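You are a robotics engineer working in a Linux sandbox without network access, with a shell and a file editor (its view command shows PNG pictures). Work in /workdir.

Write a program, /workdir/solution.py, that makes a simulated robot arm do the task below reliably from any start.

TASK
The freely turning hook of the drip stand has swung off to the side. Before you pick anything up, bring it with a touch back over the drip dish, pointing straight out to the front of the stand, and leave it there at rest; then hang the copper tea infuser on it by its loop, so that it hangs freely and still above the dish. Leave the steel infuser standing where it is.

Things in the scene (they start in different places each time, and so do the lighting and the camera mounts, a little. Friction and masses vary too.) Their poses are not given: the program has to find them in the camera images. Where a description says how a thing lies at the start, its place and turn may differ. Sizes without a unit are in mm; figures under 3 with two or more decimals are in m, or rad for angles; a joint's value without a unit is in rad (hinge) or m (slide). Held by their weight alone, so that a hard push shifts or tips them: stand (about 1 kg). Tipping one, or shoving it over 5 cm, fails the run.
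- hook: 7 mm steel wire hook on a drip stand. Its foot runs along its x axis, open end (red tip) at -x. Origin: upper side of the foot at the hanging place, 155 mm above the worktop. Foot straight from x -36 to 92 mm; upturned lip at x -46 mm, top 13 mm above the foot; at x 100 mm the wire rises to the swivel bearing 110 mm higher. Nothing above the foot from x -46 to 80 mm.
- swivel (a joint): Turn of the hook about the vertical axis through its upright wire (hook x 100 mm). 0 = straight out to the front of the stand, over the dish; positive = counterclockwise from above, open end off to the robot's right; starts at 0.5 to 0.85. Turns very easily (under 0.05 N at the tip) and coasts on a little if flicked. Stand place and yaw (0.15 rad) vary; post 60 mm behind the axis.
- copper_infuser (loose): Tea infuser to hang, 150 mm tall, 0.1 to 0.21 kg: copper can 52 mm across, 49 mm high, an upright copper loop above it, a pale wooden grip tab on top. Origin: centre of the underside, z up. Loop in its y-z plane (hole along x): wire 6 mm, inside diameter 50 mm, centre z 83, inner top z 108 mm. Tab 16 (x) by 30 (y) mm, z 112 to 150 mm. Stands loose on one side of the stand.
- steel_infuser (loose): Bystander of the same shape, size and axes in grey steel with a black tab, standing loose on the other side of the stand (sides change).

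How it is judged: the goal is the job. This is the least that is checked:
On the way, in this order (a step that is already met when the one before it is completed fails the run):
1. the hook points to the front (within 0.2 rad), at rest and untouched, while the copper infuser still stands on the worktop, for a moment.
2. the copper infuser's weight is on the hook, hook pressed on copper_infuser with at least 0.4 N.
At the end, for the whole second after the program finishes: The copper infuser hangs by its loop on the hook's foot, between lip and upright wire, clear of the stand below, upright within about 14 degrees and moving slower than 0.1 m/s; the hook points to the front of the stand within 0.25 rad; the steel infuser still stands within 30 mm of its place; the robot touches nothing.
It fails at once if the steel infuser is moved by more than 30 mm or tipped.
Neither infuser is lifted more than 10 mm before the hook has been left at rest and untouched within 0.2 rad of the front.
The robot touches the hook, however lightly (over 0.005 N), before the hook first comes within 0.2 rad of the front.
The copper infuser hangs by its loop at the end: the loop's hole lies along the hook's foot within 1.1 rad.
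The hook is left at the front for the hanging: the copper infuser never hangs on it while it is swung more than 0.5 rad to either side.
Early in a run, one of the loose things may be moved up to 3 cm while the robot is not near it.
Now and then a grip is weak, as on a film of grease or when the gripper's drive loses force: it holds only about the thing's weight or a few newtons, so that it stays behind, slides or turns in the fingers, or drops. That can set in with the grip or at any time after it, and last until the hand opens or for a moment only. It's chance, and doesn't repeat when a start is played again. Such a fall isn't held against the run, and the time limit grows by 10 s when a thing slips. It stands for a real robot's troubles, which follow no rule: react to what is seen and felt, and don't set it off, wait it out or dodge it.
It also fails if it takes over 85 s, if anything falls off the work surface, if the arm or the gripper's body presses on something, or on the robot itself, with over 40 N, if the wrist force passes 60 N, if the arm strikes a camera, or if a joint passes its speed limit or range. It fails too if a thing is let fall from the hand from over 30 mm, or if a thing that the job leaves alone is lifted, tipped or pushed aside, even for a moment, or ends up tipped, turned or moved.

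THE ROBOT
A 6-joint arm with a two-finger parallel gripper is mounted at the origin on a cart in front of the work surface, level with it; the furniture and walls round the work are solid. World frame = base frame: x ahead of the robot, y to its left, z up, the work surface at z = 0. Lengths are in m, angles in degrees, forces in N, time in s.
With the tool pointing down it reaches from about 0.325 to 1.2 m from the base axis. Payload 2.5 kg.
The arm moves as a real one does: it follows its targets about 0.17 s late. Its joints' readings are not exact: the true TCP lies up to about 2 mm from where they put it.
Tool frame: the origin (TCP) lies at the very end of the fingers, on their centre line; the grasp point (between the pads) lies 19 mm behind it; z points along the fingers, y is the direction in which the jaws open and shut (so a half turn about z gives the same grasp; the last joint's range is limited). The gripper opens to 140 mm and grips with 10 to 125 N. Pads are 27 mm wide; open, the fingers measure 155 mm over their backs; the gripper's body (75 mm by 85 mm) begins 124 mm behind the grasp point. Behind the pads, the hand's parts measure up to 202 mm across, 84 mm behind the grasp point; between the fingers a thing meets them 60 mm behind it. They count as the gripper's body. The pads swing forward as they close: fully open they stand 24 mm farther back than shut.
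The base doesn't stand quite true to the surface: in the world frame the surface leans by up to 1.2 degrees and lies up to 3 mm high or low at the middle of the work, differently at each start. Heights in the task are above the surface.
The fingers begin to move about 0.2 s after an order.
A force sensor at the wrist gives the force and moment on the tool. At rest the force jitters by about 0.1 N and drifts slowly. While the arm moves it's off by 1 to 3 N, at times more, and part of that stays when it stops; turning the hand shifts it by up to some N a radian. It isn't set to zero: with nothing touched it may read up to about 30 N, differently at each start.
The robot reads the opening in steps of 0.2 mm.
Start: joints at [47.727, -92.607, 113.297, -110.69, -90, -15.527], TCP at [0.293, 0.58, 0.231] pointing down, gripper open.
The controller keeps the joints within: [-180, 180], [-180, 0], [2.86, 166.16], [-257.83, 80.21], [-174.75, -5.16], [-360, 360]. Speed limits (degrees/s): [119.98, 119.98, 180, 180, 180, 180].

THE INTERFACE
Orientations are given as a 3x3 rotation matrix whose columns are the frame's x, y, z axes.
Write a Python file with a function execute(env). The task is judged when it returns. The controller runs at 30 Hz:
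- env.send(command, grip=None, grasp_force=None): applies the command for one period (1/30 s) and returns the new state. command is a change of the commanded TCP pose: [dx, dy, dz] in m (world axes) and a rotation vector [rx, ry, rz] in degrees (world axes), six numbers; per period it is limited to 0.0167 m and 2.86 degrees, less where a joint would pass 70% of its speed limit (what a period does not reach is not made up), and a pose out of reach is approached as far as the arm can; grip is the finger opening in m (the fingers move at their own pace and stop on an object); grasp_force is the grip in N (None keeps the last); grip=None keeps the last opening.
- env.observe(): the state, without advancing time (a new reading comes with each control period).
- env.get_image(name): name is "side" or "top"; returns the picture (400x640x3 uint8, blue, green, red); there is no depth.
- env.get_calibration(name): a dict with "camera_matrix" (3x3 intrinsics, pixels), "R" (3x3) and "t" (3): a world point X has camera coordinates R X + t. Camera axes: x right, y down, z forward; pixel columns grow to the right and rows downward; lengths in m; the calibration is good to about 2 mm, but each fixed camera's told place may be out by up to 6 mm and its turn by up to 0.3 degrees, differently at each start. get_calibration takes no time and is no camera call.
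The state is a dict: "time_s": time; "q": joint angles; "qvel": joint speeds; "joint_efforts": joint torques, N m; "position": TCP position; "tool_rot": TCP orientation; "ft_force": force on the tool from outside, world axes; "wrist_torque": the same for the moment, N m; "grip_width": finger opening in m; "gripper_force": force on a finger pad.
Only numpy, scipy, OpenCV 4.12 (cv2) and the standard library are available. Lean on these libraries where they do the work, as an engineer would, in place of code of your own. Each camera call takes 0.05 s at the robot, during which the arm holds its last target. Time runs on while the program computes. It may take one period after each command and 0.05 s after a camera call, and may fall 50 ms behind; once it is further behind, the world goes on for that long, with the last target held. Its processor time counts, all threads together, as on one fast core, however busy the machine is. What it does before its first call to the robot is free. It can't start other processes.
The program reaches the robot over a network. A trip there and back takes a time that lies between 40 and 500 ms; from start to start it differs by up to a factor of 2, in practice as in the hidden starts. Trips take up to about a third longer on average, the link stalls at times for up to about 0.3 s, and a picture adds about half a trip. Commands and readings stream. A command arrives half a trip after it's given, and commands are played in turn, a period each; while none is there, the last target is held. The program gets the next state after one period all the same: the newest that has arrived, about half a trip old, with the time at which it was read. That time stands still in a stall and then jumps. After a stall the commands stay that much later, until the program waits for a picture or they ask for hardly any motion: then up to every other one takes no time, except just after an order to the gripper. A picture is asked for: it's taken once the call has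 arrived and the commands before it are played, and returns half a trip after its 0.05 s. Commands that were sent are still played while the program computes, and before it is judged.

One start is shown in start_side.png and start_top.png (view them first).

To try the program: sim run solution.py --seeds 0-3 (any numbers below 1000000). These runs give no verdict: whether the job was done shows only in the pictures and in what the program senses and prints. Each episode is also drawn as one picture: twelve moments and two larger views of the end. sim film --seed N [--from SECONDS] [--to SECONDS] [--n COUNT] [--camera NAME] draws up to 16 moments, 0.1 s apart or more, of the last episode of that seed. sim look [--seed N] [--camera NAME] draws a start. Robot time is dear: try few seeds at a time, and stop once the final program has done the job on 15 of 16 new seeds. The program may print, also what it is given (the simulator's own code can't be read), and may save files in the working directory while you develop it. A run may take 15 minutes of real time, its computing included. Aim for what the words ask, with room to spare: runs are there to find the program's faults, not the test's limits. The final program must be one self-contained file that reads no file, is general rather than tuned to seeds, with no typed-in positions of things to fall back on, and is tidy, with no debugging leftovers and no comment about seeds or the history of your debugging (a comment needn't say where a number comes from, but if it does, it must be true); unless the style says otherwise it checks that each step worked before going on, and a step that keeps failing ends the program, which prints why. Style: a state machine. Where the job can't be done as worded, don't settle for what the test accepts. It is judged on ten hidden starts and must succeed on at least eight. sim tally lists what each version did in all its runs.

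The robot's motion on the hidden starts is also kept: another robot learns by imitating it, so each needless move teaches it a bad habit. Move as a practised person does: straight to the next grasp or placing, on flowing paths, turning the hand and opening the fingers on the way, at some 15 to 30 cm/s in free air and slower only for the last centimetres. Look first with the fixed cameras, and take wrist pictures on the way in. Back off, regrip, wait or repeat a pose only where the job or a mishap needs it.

View /workdir/start_side.png

View /workdir/start_top.png

```bash
cd /workdir; ls -la; sim --help; sim run --help; sim look --help; sim film --help; nproc; python3 -V
```

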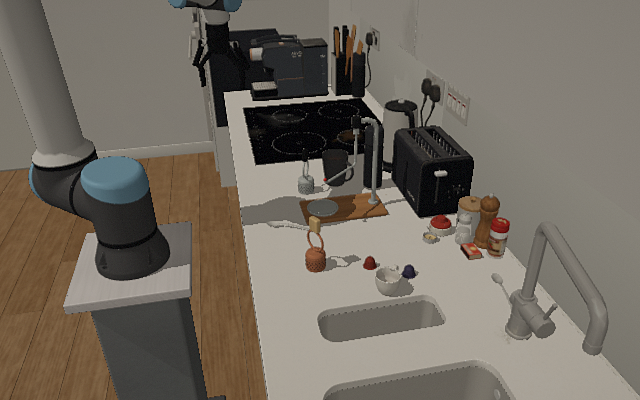

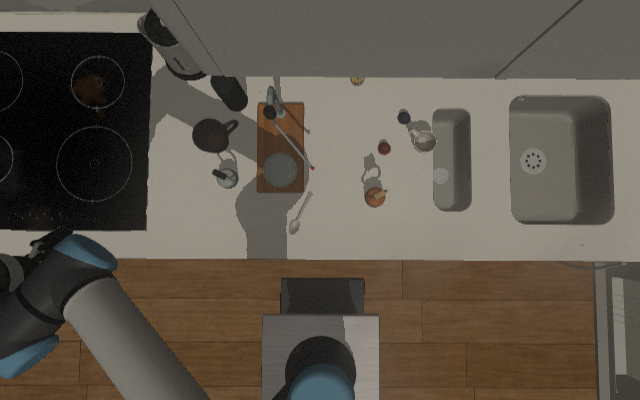

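```text
total 752
drwxr-xr-x  3 agent agent   4096 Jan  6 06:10 .
drwxr-xr-x 23 root  root    4096 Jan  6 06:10 ..
drwxr-xr-x  2 agent agent   4096 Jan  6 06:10 pics
-rw-r--r--  1 agent agent 362506 Jan  1  1970 start_side.png
-rw-r--r--  1 agent agent 391473 Jan  1  1970 start_top.png
usage: sim [-h] {run,look,film,tally} ...

positional arguments:
  {run,look,film,tally}

options:
  -h, --help            show this help message and exit
usage: sim run [-h] [--seeds SEEDS] [--film] program

positional arguments:
  program

options:
  -h, --help     show this help message and exit
  --seeds SEEDS
  --film
usage: sim look [-h] [--seed SEED] [--camera CAMERA]

options:
  -h, --help       show this help message and exit
  --seed SEED
  --camera CAMERA
usage: sim film [-h] [--seed SEED] [--from START] [--to STOP] [--n N]
                [--camera CAMERA]

options:
  -h, --help       show this help message and exit
  --seed SEED
  --from START
  --to STOP
  --n N
  --camera CAMERA
4
Python 3.13.15
```

```bash
cd /workdir; mkdir -p data; cat > grab.py <<'E'
import numpy as np, pickle, time, os
def execute(env):
    s=env.observe()
    d={'state':s}
    for n in ('side','top'):
        d[n]=env.get_image(n); d['c'+n]=env.get_calibration(n)
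    d['top2']=env.get_image('top')
    print(s, d['cside'], d['ctop'], env.observe()['time_s'])
    k=len(os.listdir('/workdir/data'))
    pickle.dump(d,open('/workdir/data/g%02d_%d.pkl'%(k,int(time.time()*1000)%100000),'wb'))
E
time sim run grab.py --seeds 0-1; ls data pics; sim look --seed 2; ls pics
```

```text
seed 0: ran (2.39 s)
  peaks (forces smoothed over 0.04 s; joint_speed as a share of its limit): {'wrist_N': 0.04, 'joint_speed': 0.0}
  printed:
    {'time_s': 0.0, 'q': array([  47.72620085,  -92.60782693,  113.29894649, -110.68927905,
            -90.00025583,  -15.5302557 ]), 'qvel': array([ 0.04739124, -0.01334197, -0.11385986, -0.0213307 , -0.08492387,
           -0.01906502]), 'joint_efforts': array([-4.13685438e-02, -4.07217220e+01, -4.45685914e+01, -4.26393451e+00,
           -3.23751830e-02,  8.40899607e-03]), 'position': array([0.29252556, 0.58044353, 0.23119395]), 'tool_rot': array([[ 4.49997810e-01,  8.93029658e-01, -1.83044839e-05],
           [ 8.93029658e-01, -4.49997810e-01, -2.67725562e-05],
           [-3.21456643e-05, -4.29885535e-06, -9.99999999e-01]]), 'ft_force': array([  3.8981582 ,   7.57618475, -12.69546265]), 'wrist_torque': array([ 0.17662614, -0.22244204, -0.07768405]), 'gripper_force': 0.0, 'grip_width': 0.13991900000000002} {'camera_matrix': array([[520.52151199,   0.        , 320.65981563],
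           [  0.        , 520.52151199, 198.74104008],
           [  0.        ,   0.        ,   1.        ]]), 'R': array([[ 0.97274875, -0.23063289, -0.02383998],
           [-0.13277936, -0.46981722, -0.8727207 ],
           [ 0.19007766,  0.85210342, -0.4876374 ]]), 't': array([-0.48843881,  0.16540066,  1.3678545 ])} {'camera_matrix': array([[514.01161411,   0.        , 326.51214954],
           [  0.        , 514.01161411, 185.15931223],
           [  0.        ,   0.        ,   1.        ]]), 'R': array([[ 0.00266165, -0.99995338, -0.00928217],
           [-0.99476756, -0.00169963, -0.10214995],
           [ 0.10212941,  0.00950549, -0.99472571]]), 't': array([0.01579992, 0.53054336, 1.37760957])} 0.9917
seed 1: ran (2.09 s)
  peaks (forces smoothed over 0.04 s; joint_speed as a share of its limit): {'wrist_N': 0.04, 'joint_speed': 0.0}
  printed:
    {'time_s': 0.0, 'q': array([  47.72763748,  -92.60649846,  113.29693525, -110.69070617,
            -89.99985515,  -15.52644163]), 'qvel': array([-0.0214311 ,  0.01767628, -0.0820425 , -0.00765642,  0.1106231 ,
            0.08683176]), 'joint_efforts': array([-8.66564914e-01, -3.91508317e+01, -4.49044502e+01, -4.30738583e+00,
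           -1.82704398e-02,  1.95897128e-02]), 'position': array([0.29252923, 0.58047466, 0.23120539]), 'tool_rot': array([[ 4.50034865e-01,  8.93010985e-01,  1.29183560e-06],
           [ 8.93010985e-01, -4.50034865e-01,  5.17940223e-06],
           [ 5.20663415e-06, -1.17728820e-06, -1.00000000e+00]]), 'ft_force': array([ 1.15140565, -7.16276084, -3.27208227]), 'wrist_torque': array([-0.06835294,  0.03698965, -0.09338458]), 'gripper_force': 0.0, 'grip_width': 0.13991900000000002} {'camera_matrix': array([[520.52151199,   0.        , 320.65981563],
           [  0.        , 520.52151199, 198.74104008],
           [  0.        ,   0.        ,   1.        ]]), 'R': array([[ 0.97623039, -0.21518755, -0.02585631],
           [-0.13512007, -0.51099101, -0.84889973],
           [ 0.16946031,  0.83221542, -0.52792111]]), 't': array([-0.49531808,  0.14244771,  1.38403357])} {'camera_matrix': array([[514.01161411,   0.        , 326.51214954],
           [  0.        , 514.01161411, 185.15931223],
           [  0.        ,   0.        ,   1.        ]]), 'R': array([[-0.01916457, -0.9997949 ,  0.00654858],
           [-0.99792742,  0.01872553, -0.06156483],
           [ 0.06142958, -0.00771487, -0.9980816 ]]), 't': array([0.00888601, 0.49612414, 1.39128137])} 0.725
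2 run
data:
g00_47743.pkl
g01_48037.pkl

pics:
picture: /workdir/pics/look_1.png
look_1.png

real	0m16.068s
user	0m0.068s
sys	0m0.020s
```

View /workdir/pics/look_1.png

```bash
cd /workdir; cat > crop.py <<'E'
import pickle,sys,cv2,numpy as np,glob
def proj(c,X):
    p=c['camera_matrix']@(c['R']@np.asarray(X,float)+c['t']); return p[:2]/p[2]
for i,f in enumerate(sorted(glob.glob('data/g*.pkl'))[:2]):
    d=pickle.load(open(f,'rb'))
    out=[]
    for n,(w,h) in (('top',(130,75)),('side',(130,100))):
        u,v=proj(d['c'+n],[0.56,0,0.07]).astype(int)
        out.append(cv2.resize(d[n][v-h:v+h,u-w:u+w],None,fx=5,fy=5,interpolation=cv2.INTER_CUBIC))
    cv2.imwrite('pics/c%d.png'%i,np.vstack(out))
    print(np.std(d['top'].astype(float)-d['top2']))
E
python3 crop.py
```

View /workdir/pics/c0.png

View /workdir/pics/c1.png

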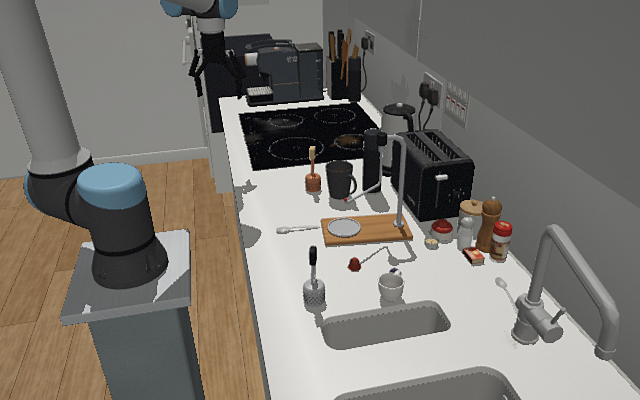

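```text
3.3927822372902208
3.4001409482335903
```

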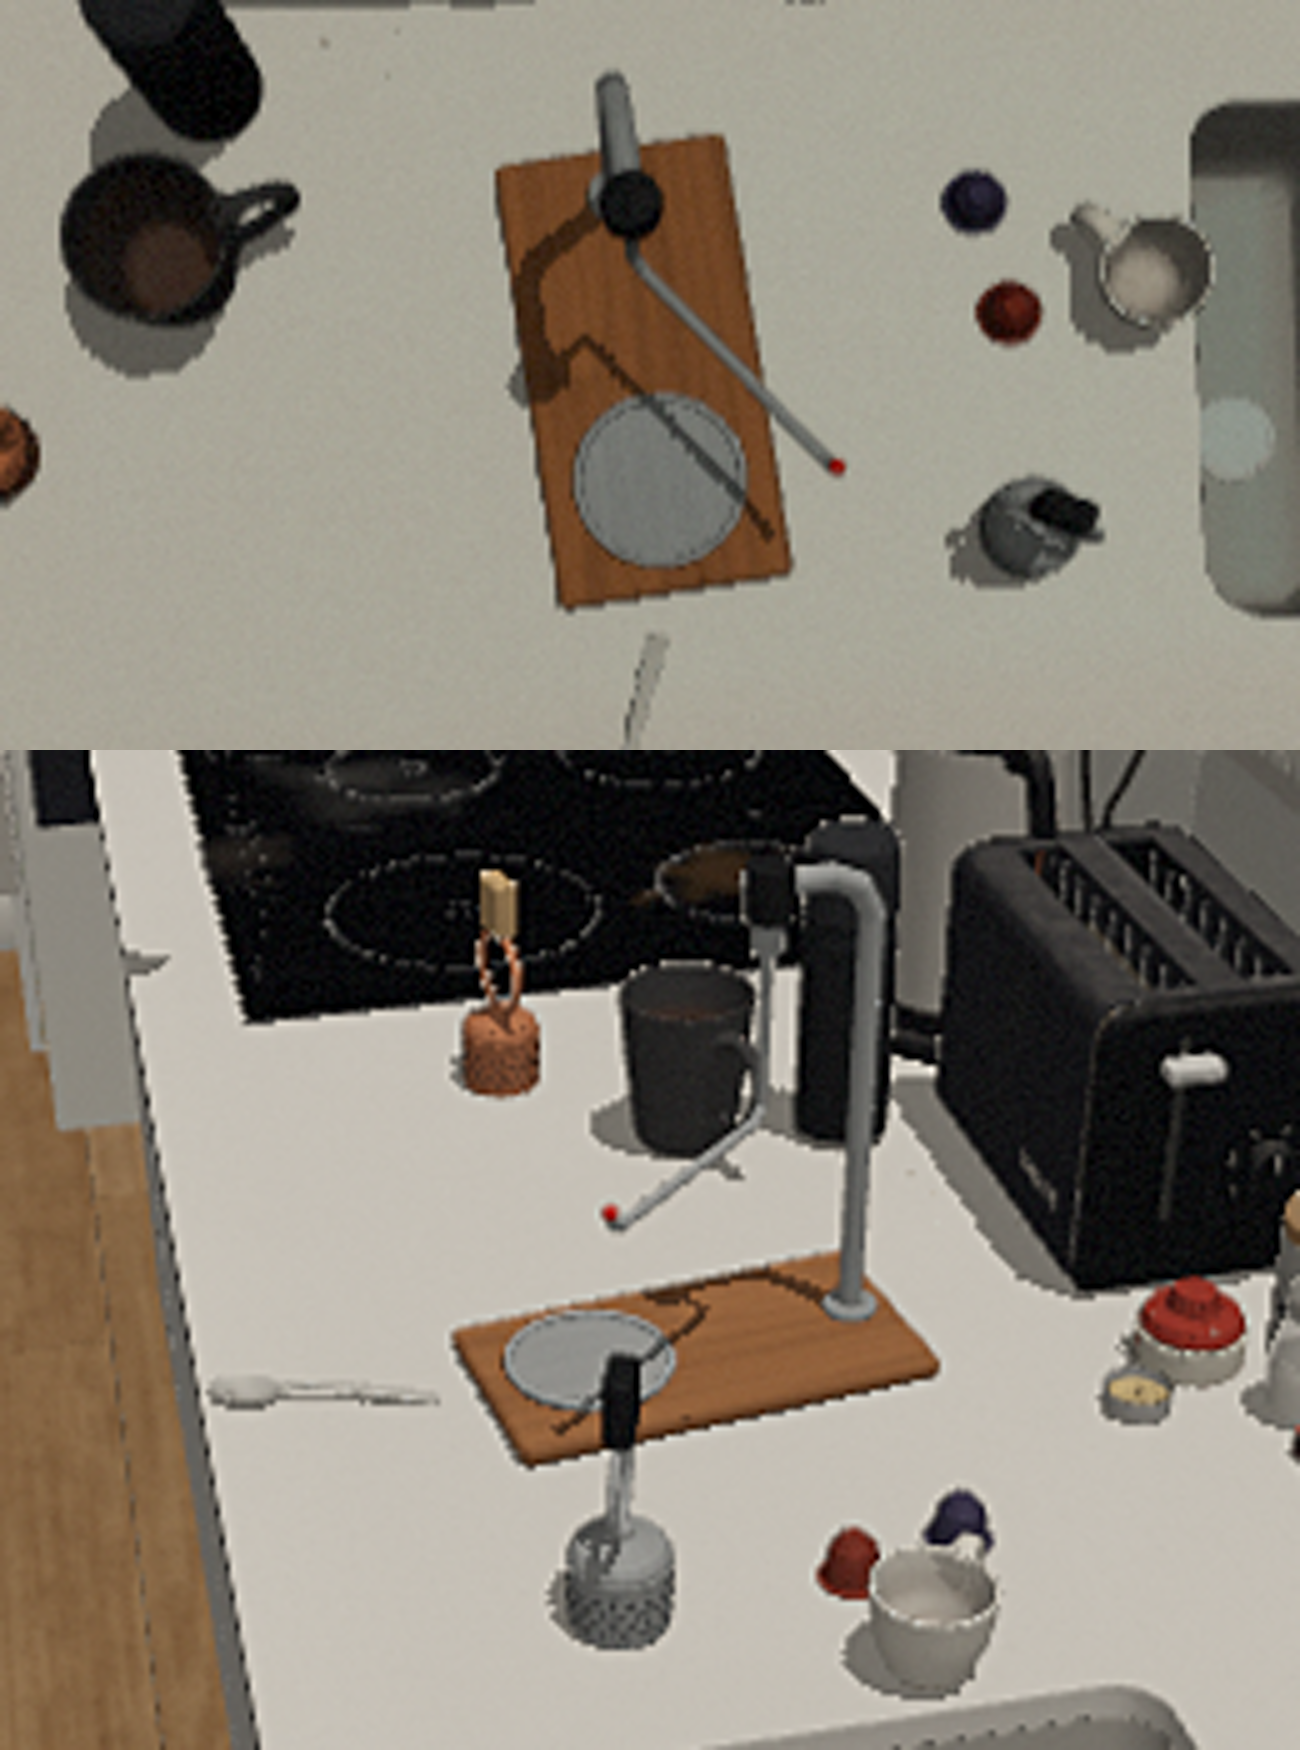

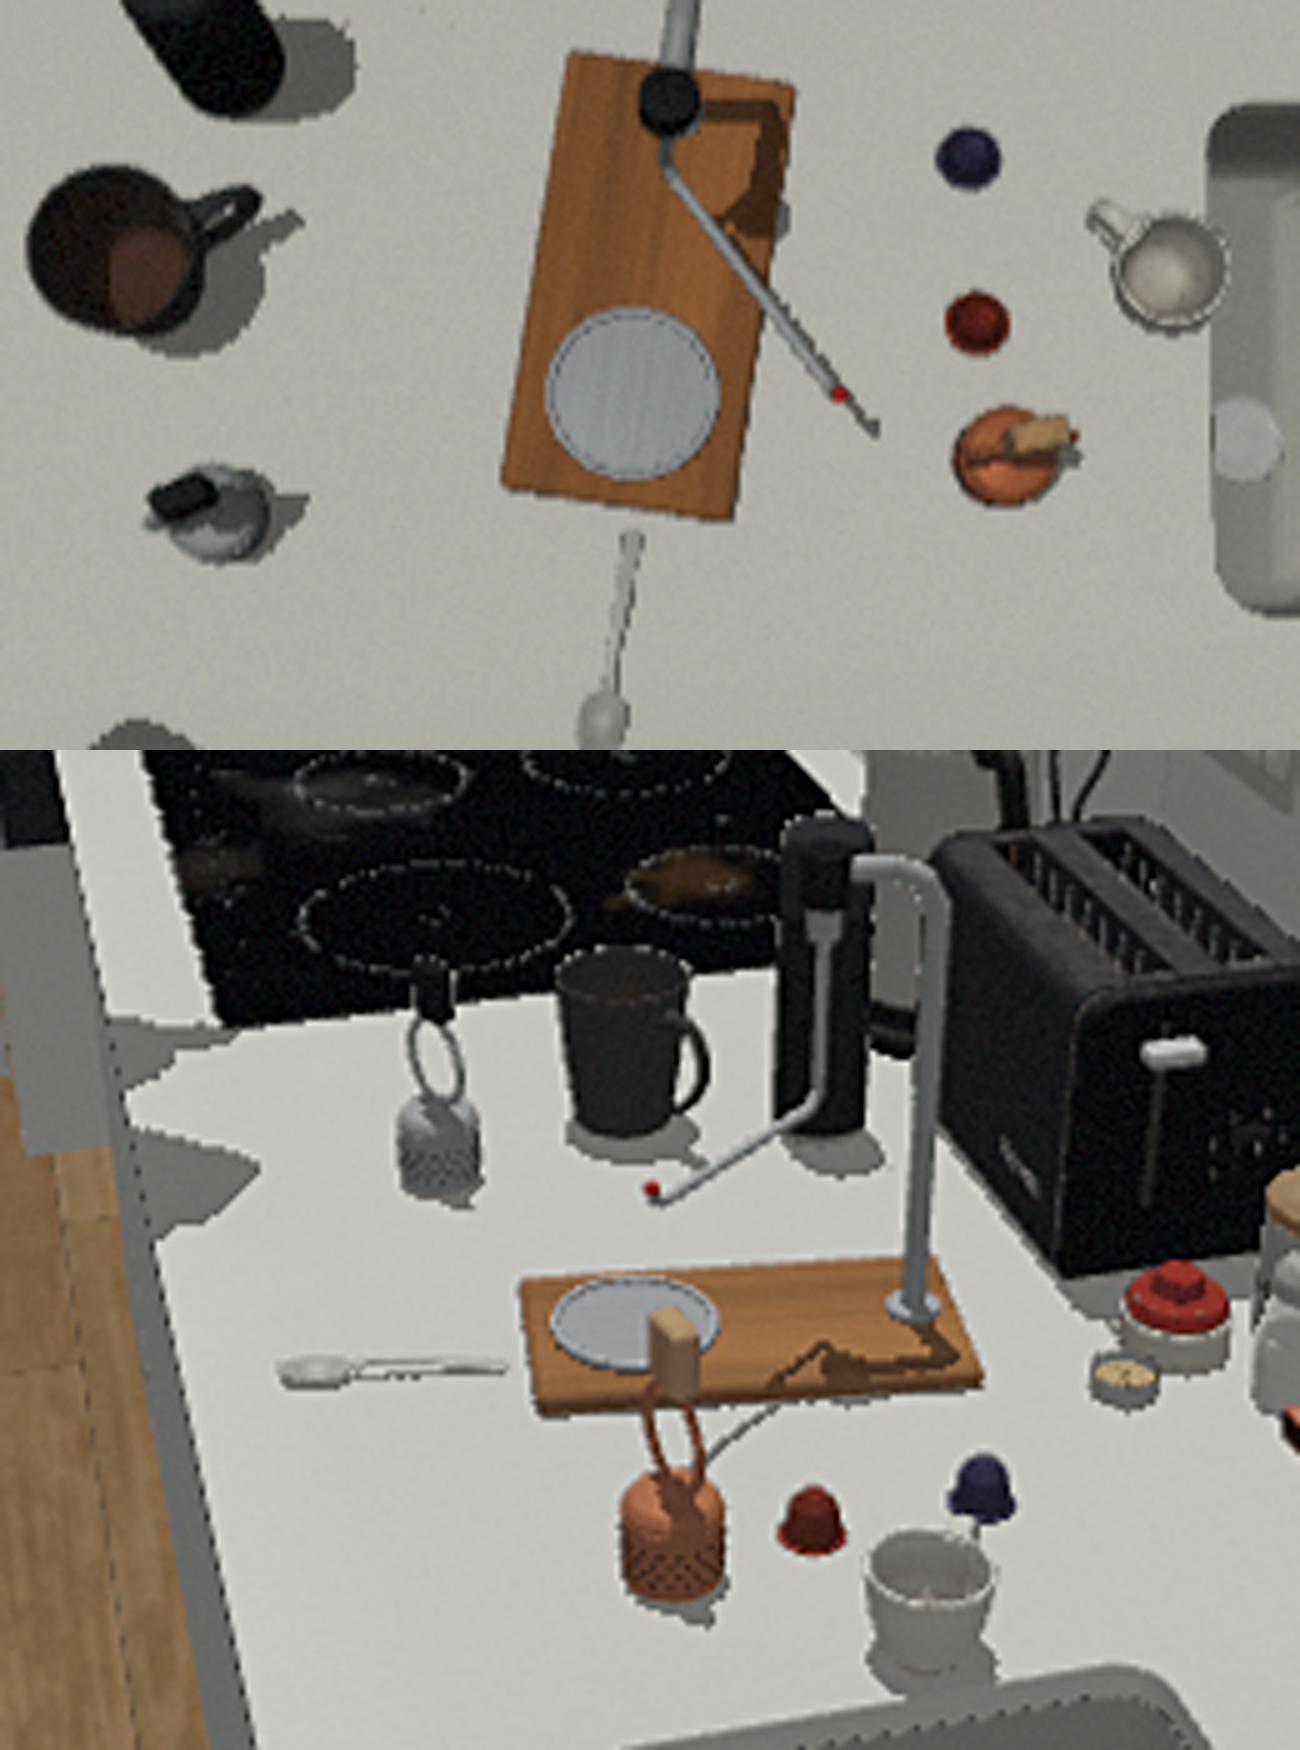

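```bash
cd /workdir; sed -i 's/^    print.*/    print(env.observe()["time_s"])/; /top2/d' grab.py; sim run grab.py --seeds 2-15 | grep -v -e peaks -e printed | tr '\n' ' '; ls data
cat > sheet.py <<'E'
import pickle,sys,cv2,numpy as np,glob
def proj(c,X):
    p=c['camera_matrix']@(c['R']@np.asarray(X,float)+c['t']); return p[:2]/p[2]
fs=sorted(glob.glob('data/g*.pkl'))
for n,(w,h) in (('top',(135,75)),('side',(110,100))):
    out=[]
    for f in fs:
        d=pickle.load(open(f,'rb'))
        u,v=proj(d['c'+n],[0.56,0,0.07]).astype(int)
        out.append(cv2.resize(d[n][v-h:v+h,u-w:u+w],None,fx=1.8,fy=1.8,interpolation=cv2.INTER_CUBIC))
        print(n,np.round(-d['c'+n]['R'].T@d['c'+n]['t'],3))
    cv2.imwrite('pics/s_%s.png'%n,np.vstack([np.hstack(out[i:i+4]) for i in range(0,16,4)]))
E
python3 sheet.py
```

View /workdir/pics/s_top.png

View /workdir/pics/s_side.png

```text
seed 2: ran (1.8 s)     0.4333 seed 3: ran (1.97 s)     0.5833 seed 4: ran (2.02 s)     0.6167 seed 5: ran (1.82 s)     0.45 seed 6: ran (1.82 s)     0.45 seed 7: ran (1.82 s)     0.45 seed 8: ran (2.04 s)     0.6417 seed 9: ran (2.03 s)     0.625 seed 10: ran (1.94 s)     0.5583 seed 11: ran (1.79 s)     0.4333 seed 12: ran (1.85 s)     0.475 seed 13: ran (1.97 s)     0.575 seed 14: ran (2.06 s)     0.65 seed 15: ran (1.77 s)     0.4083 14 run g00_47743.pkl
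g01_48037.pkl
g02_17259.pkl
g03_18272.pkl
g04_19856.pkl
g05_20226.pkl
g06_28592.pkl
g07_31142.pkl
g08_32749.pkl
g09_32841.pkl
g10_38695.pkl
g11_41115.pkl
g12_43447.pkl
g13_43924.pkl
g14_48309.pkl
g15_49777.pkl
top [0.41  0.01  1.419]
top [0.387 0.004 1.425]
top [ 0.367 -0.019  1.445]
top [ 0.359 -0.007  1.436]
top [ 0.363 -0.018  1.443]
top [0.405 0.012 1.418]
top [ 0.391 -0.017  1.449]
top [ 0.374 -0.005  1.414]
top [0.372 0.016 1.437]
top [0.38  0.013 1.442]
top [ 0.395 -0.008  1.451]
top [0.353 0.015 1.411]
top [0.349 0.013 1.446]
top [ 0.403 -0.015  1.425]
top [0.35  0.014 1.414]
top [ 0.361 -0.03   1.411]
side [ 0.268 -1.186  0.839]
side [ 0.237 -1.2    0.8  ]
side [ 0.257 -1.203  0.81 ]
side [ 0.22  -1.199  0.81 ]
side [ 0.266 -1.211  0.798]
side [ 0.253 -1.182  0.844]
side [ 0.252 -1.199  0.837]
side [ 0.231 -1.223  0.784]
side [ 0.271 -1.182  0.831]
side [ 0.267 -1.205  0.828]
side [ 0.262 -1.177  0.806]
side [ 0.236 -1.189  0.818]
side [ 0.249 -1.195  0.839]
side [ 0.273 -1.214  0.811]
side [ 0.262 -1.171  0.821]
side [ 0.266 -1.221  0.806]
```

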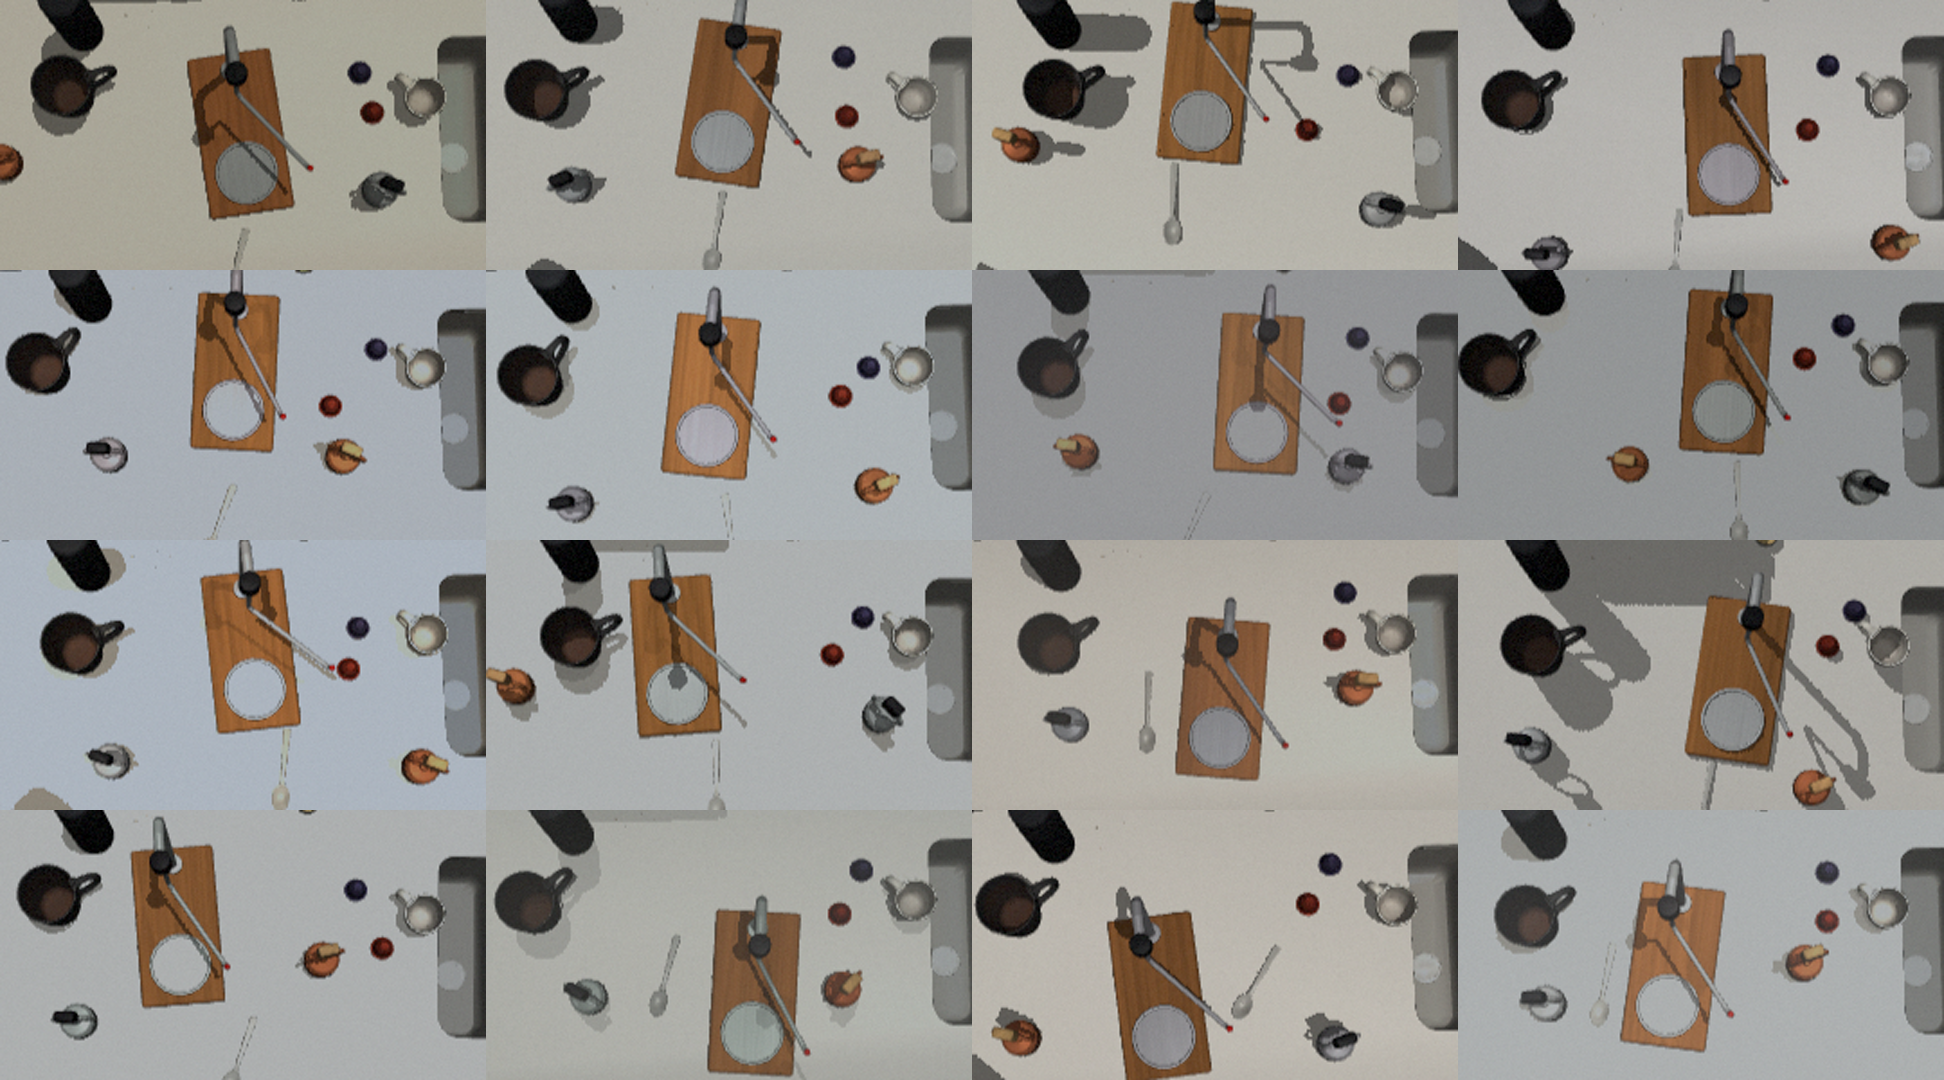

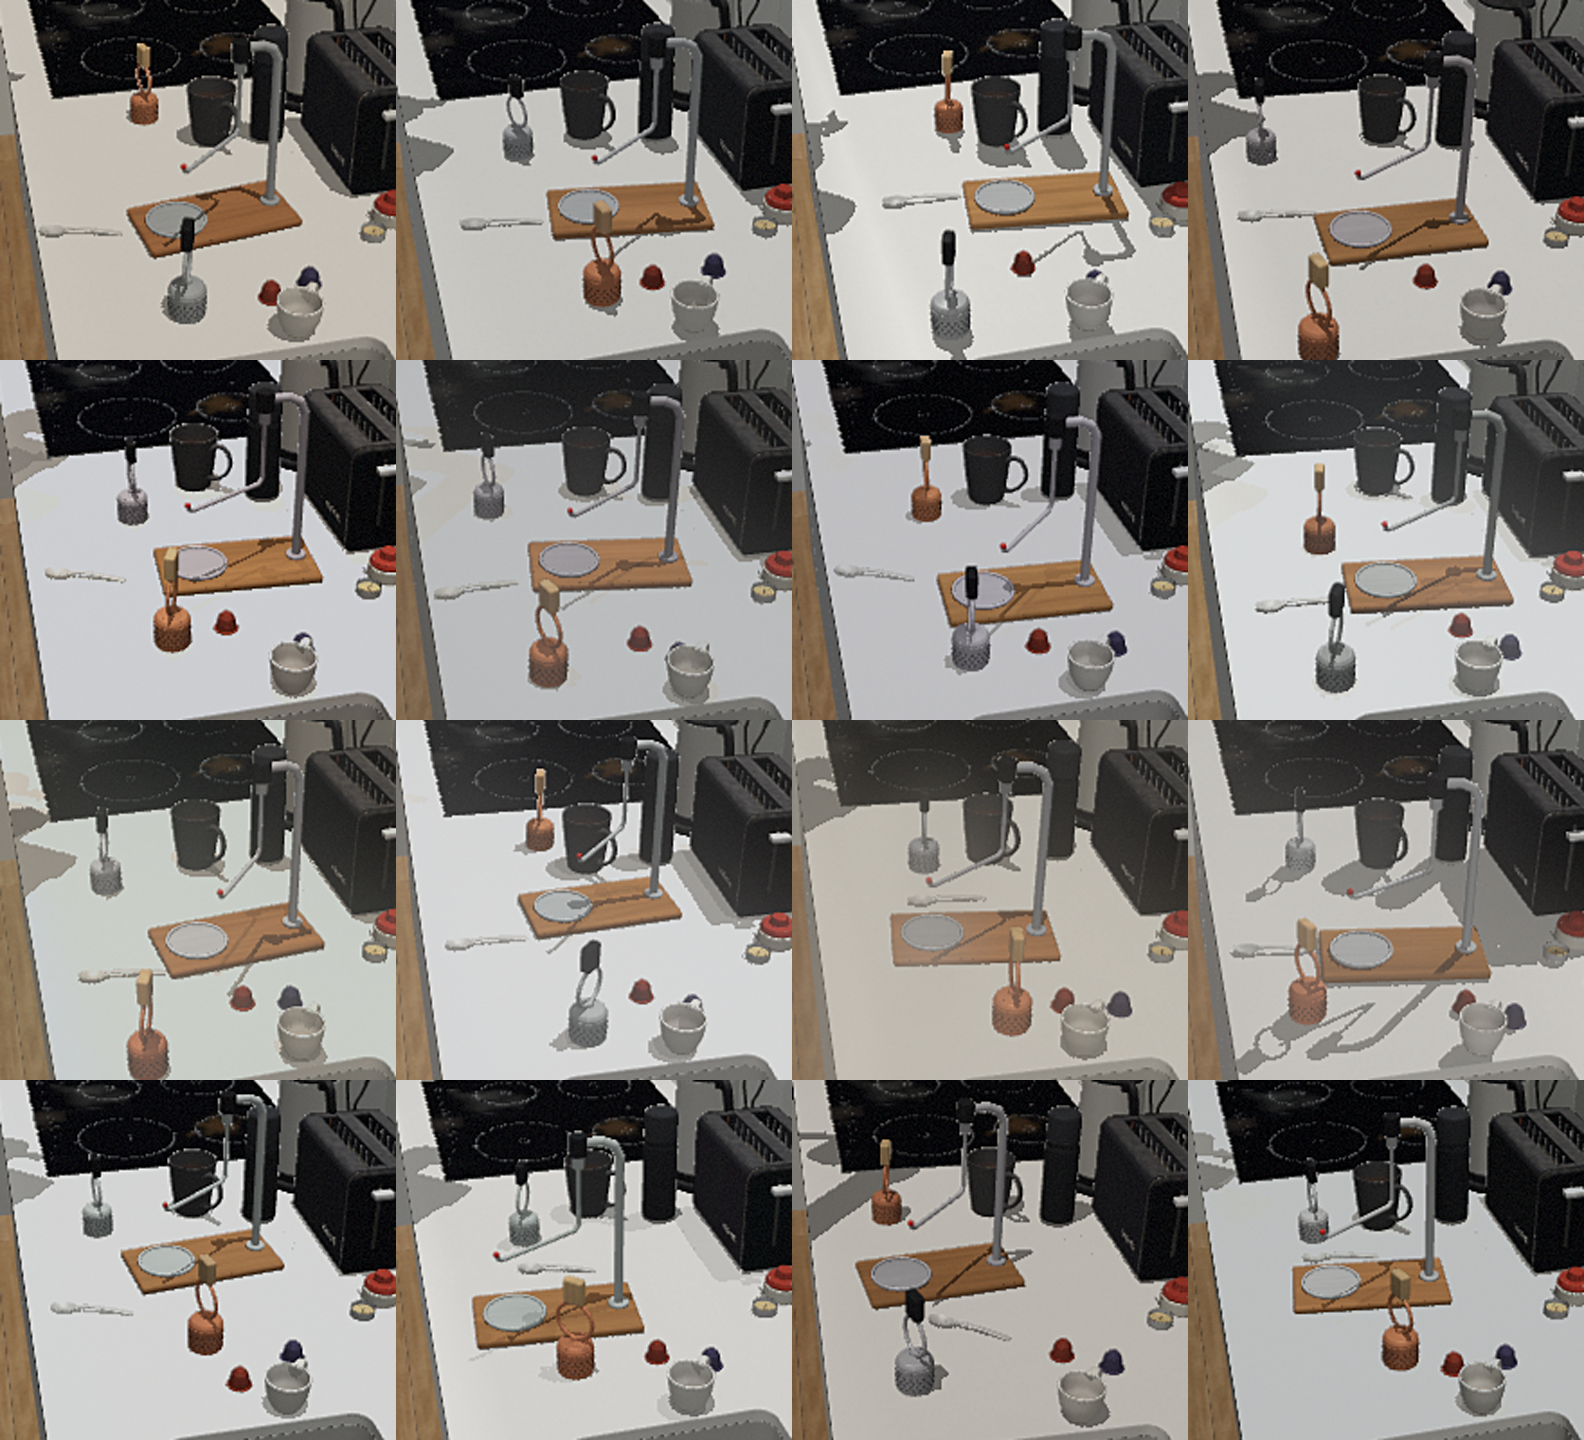

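```bash
cd /workdir; cat > col.py <<'E'
import pickle,sys,cv2,numpy as np,glob
def proj(c,X):
    p=c['camera_matrix']@(c['R']@np.asarray(X,float)+c['t']); return p[:2]/p[2]
fs=sorted(glob.glob('data/g*.pkl'))
rows=[]
for i in (0,5,10,13,14):
    d=pickle.load(open(fs[i],'rb'))
    r=[]
    for n,(w,h) in (('top',(140,90)),('side',(80,90))):
        u,v=proj(d['c'+n],[0.54,0,0.07]).astype(int)
        im=d[n][v-h:v+h,u-w:u+w].astype(np.float32)
        m=np.median(im.reshape(-1,3),0); im=im/m
        dark=np.percentile(im.min(2),1)
        B,G,R=cv2.split(im)
        hue=(G-B)/np.maximum(R-B,.01); sat=(R-B)/np.maximum(R-dark*0,.1)
        print(i,n,m,dark)
        hv=cv2.applyColorMap(np.uint8(np.clip(hue/0.8,0,1)*255),cv2.COLORMAP_JET); hv[(R-B)<.08]=0
        sv=cv2.applyColorMap(np.uint8(np.clip(sat,0,1)*255),cv2.COLORMAP_JET)
        r+=[hv,sv]
    rows.append(np.hstack(r))
cv2.imwrite('pics/h.png',cv2.resize(np.vstack(rows),None,fx=2,fy=2,interpolation=cv2.INTER_NEAREST))
o=[]
for i in (1,5,12,15):
    d=pickle.load(open(fs[i],'rb'))
    u,v=proj(d['cside'],[0.52,-0.18,0.07]).astype(int)
    o.append(cv2.resize(d['side'][v-60:v+45,u-25:u+25],None,fx=8,fy=8,interpolation=cv2.INTER_NEAREST))
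cv2.imwrite('pics/z.png',np.hstack(o))
E
python3 col.py
```

View /workdir/pics/h.png

View /workdir/pics/z.png

```text
0 top [151. 165. 168.] 0.0397351
0 side [181. 191. 197.] 0.0
5 top [182. 179. 173.] 0.044692736
5 side [178. 183. 185.] 0.13513513
10 top [164. 173. 177.] 0.20731707
10 side [174. 184. 189.] 0.19021739
13 top [163. 169. 168.] 0.2208589
13 side [186. 189. 190.] 0.0
14 top [171. 179. 183.] 0.06703911
14 side [173. 180. 184.] 0.0
```

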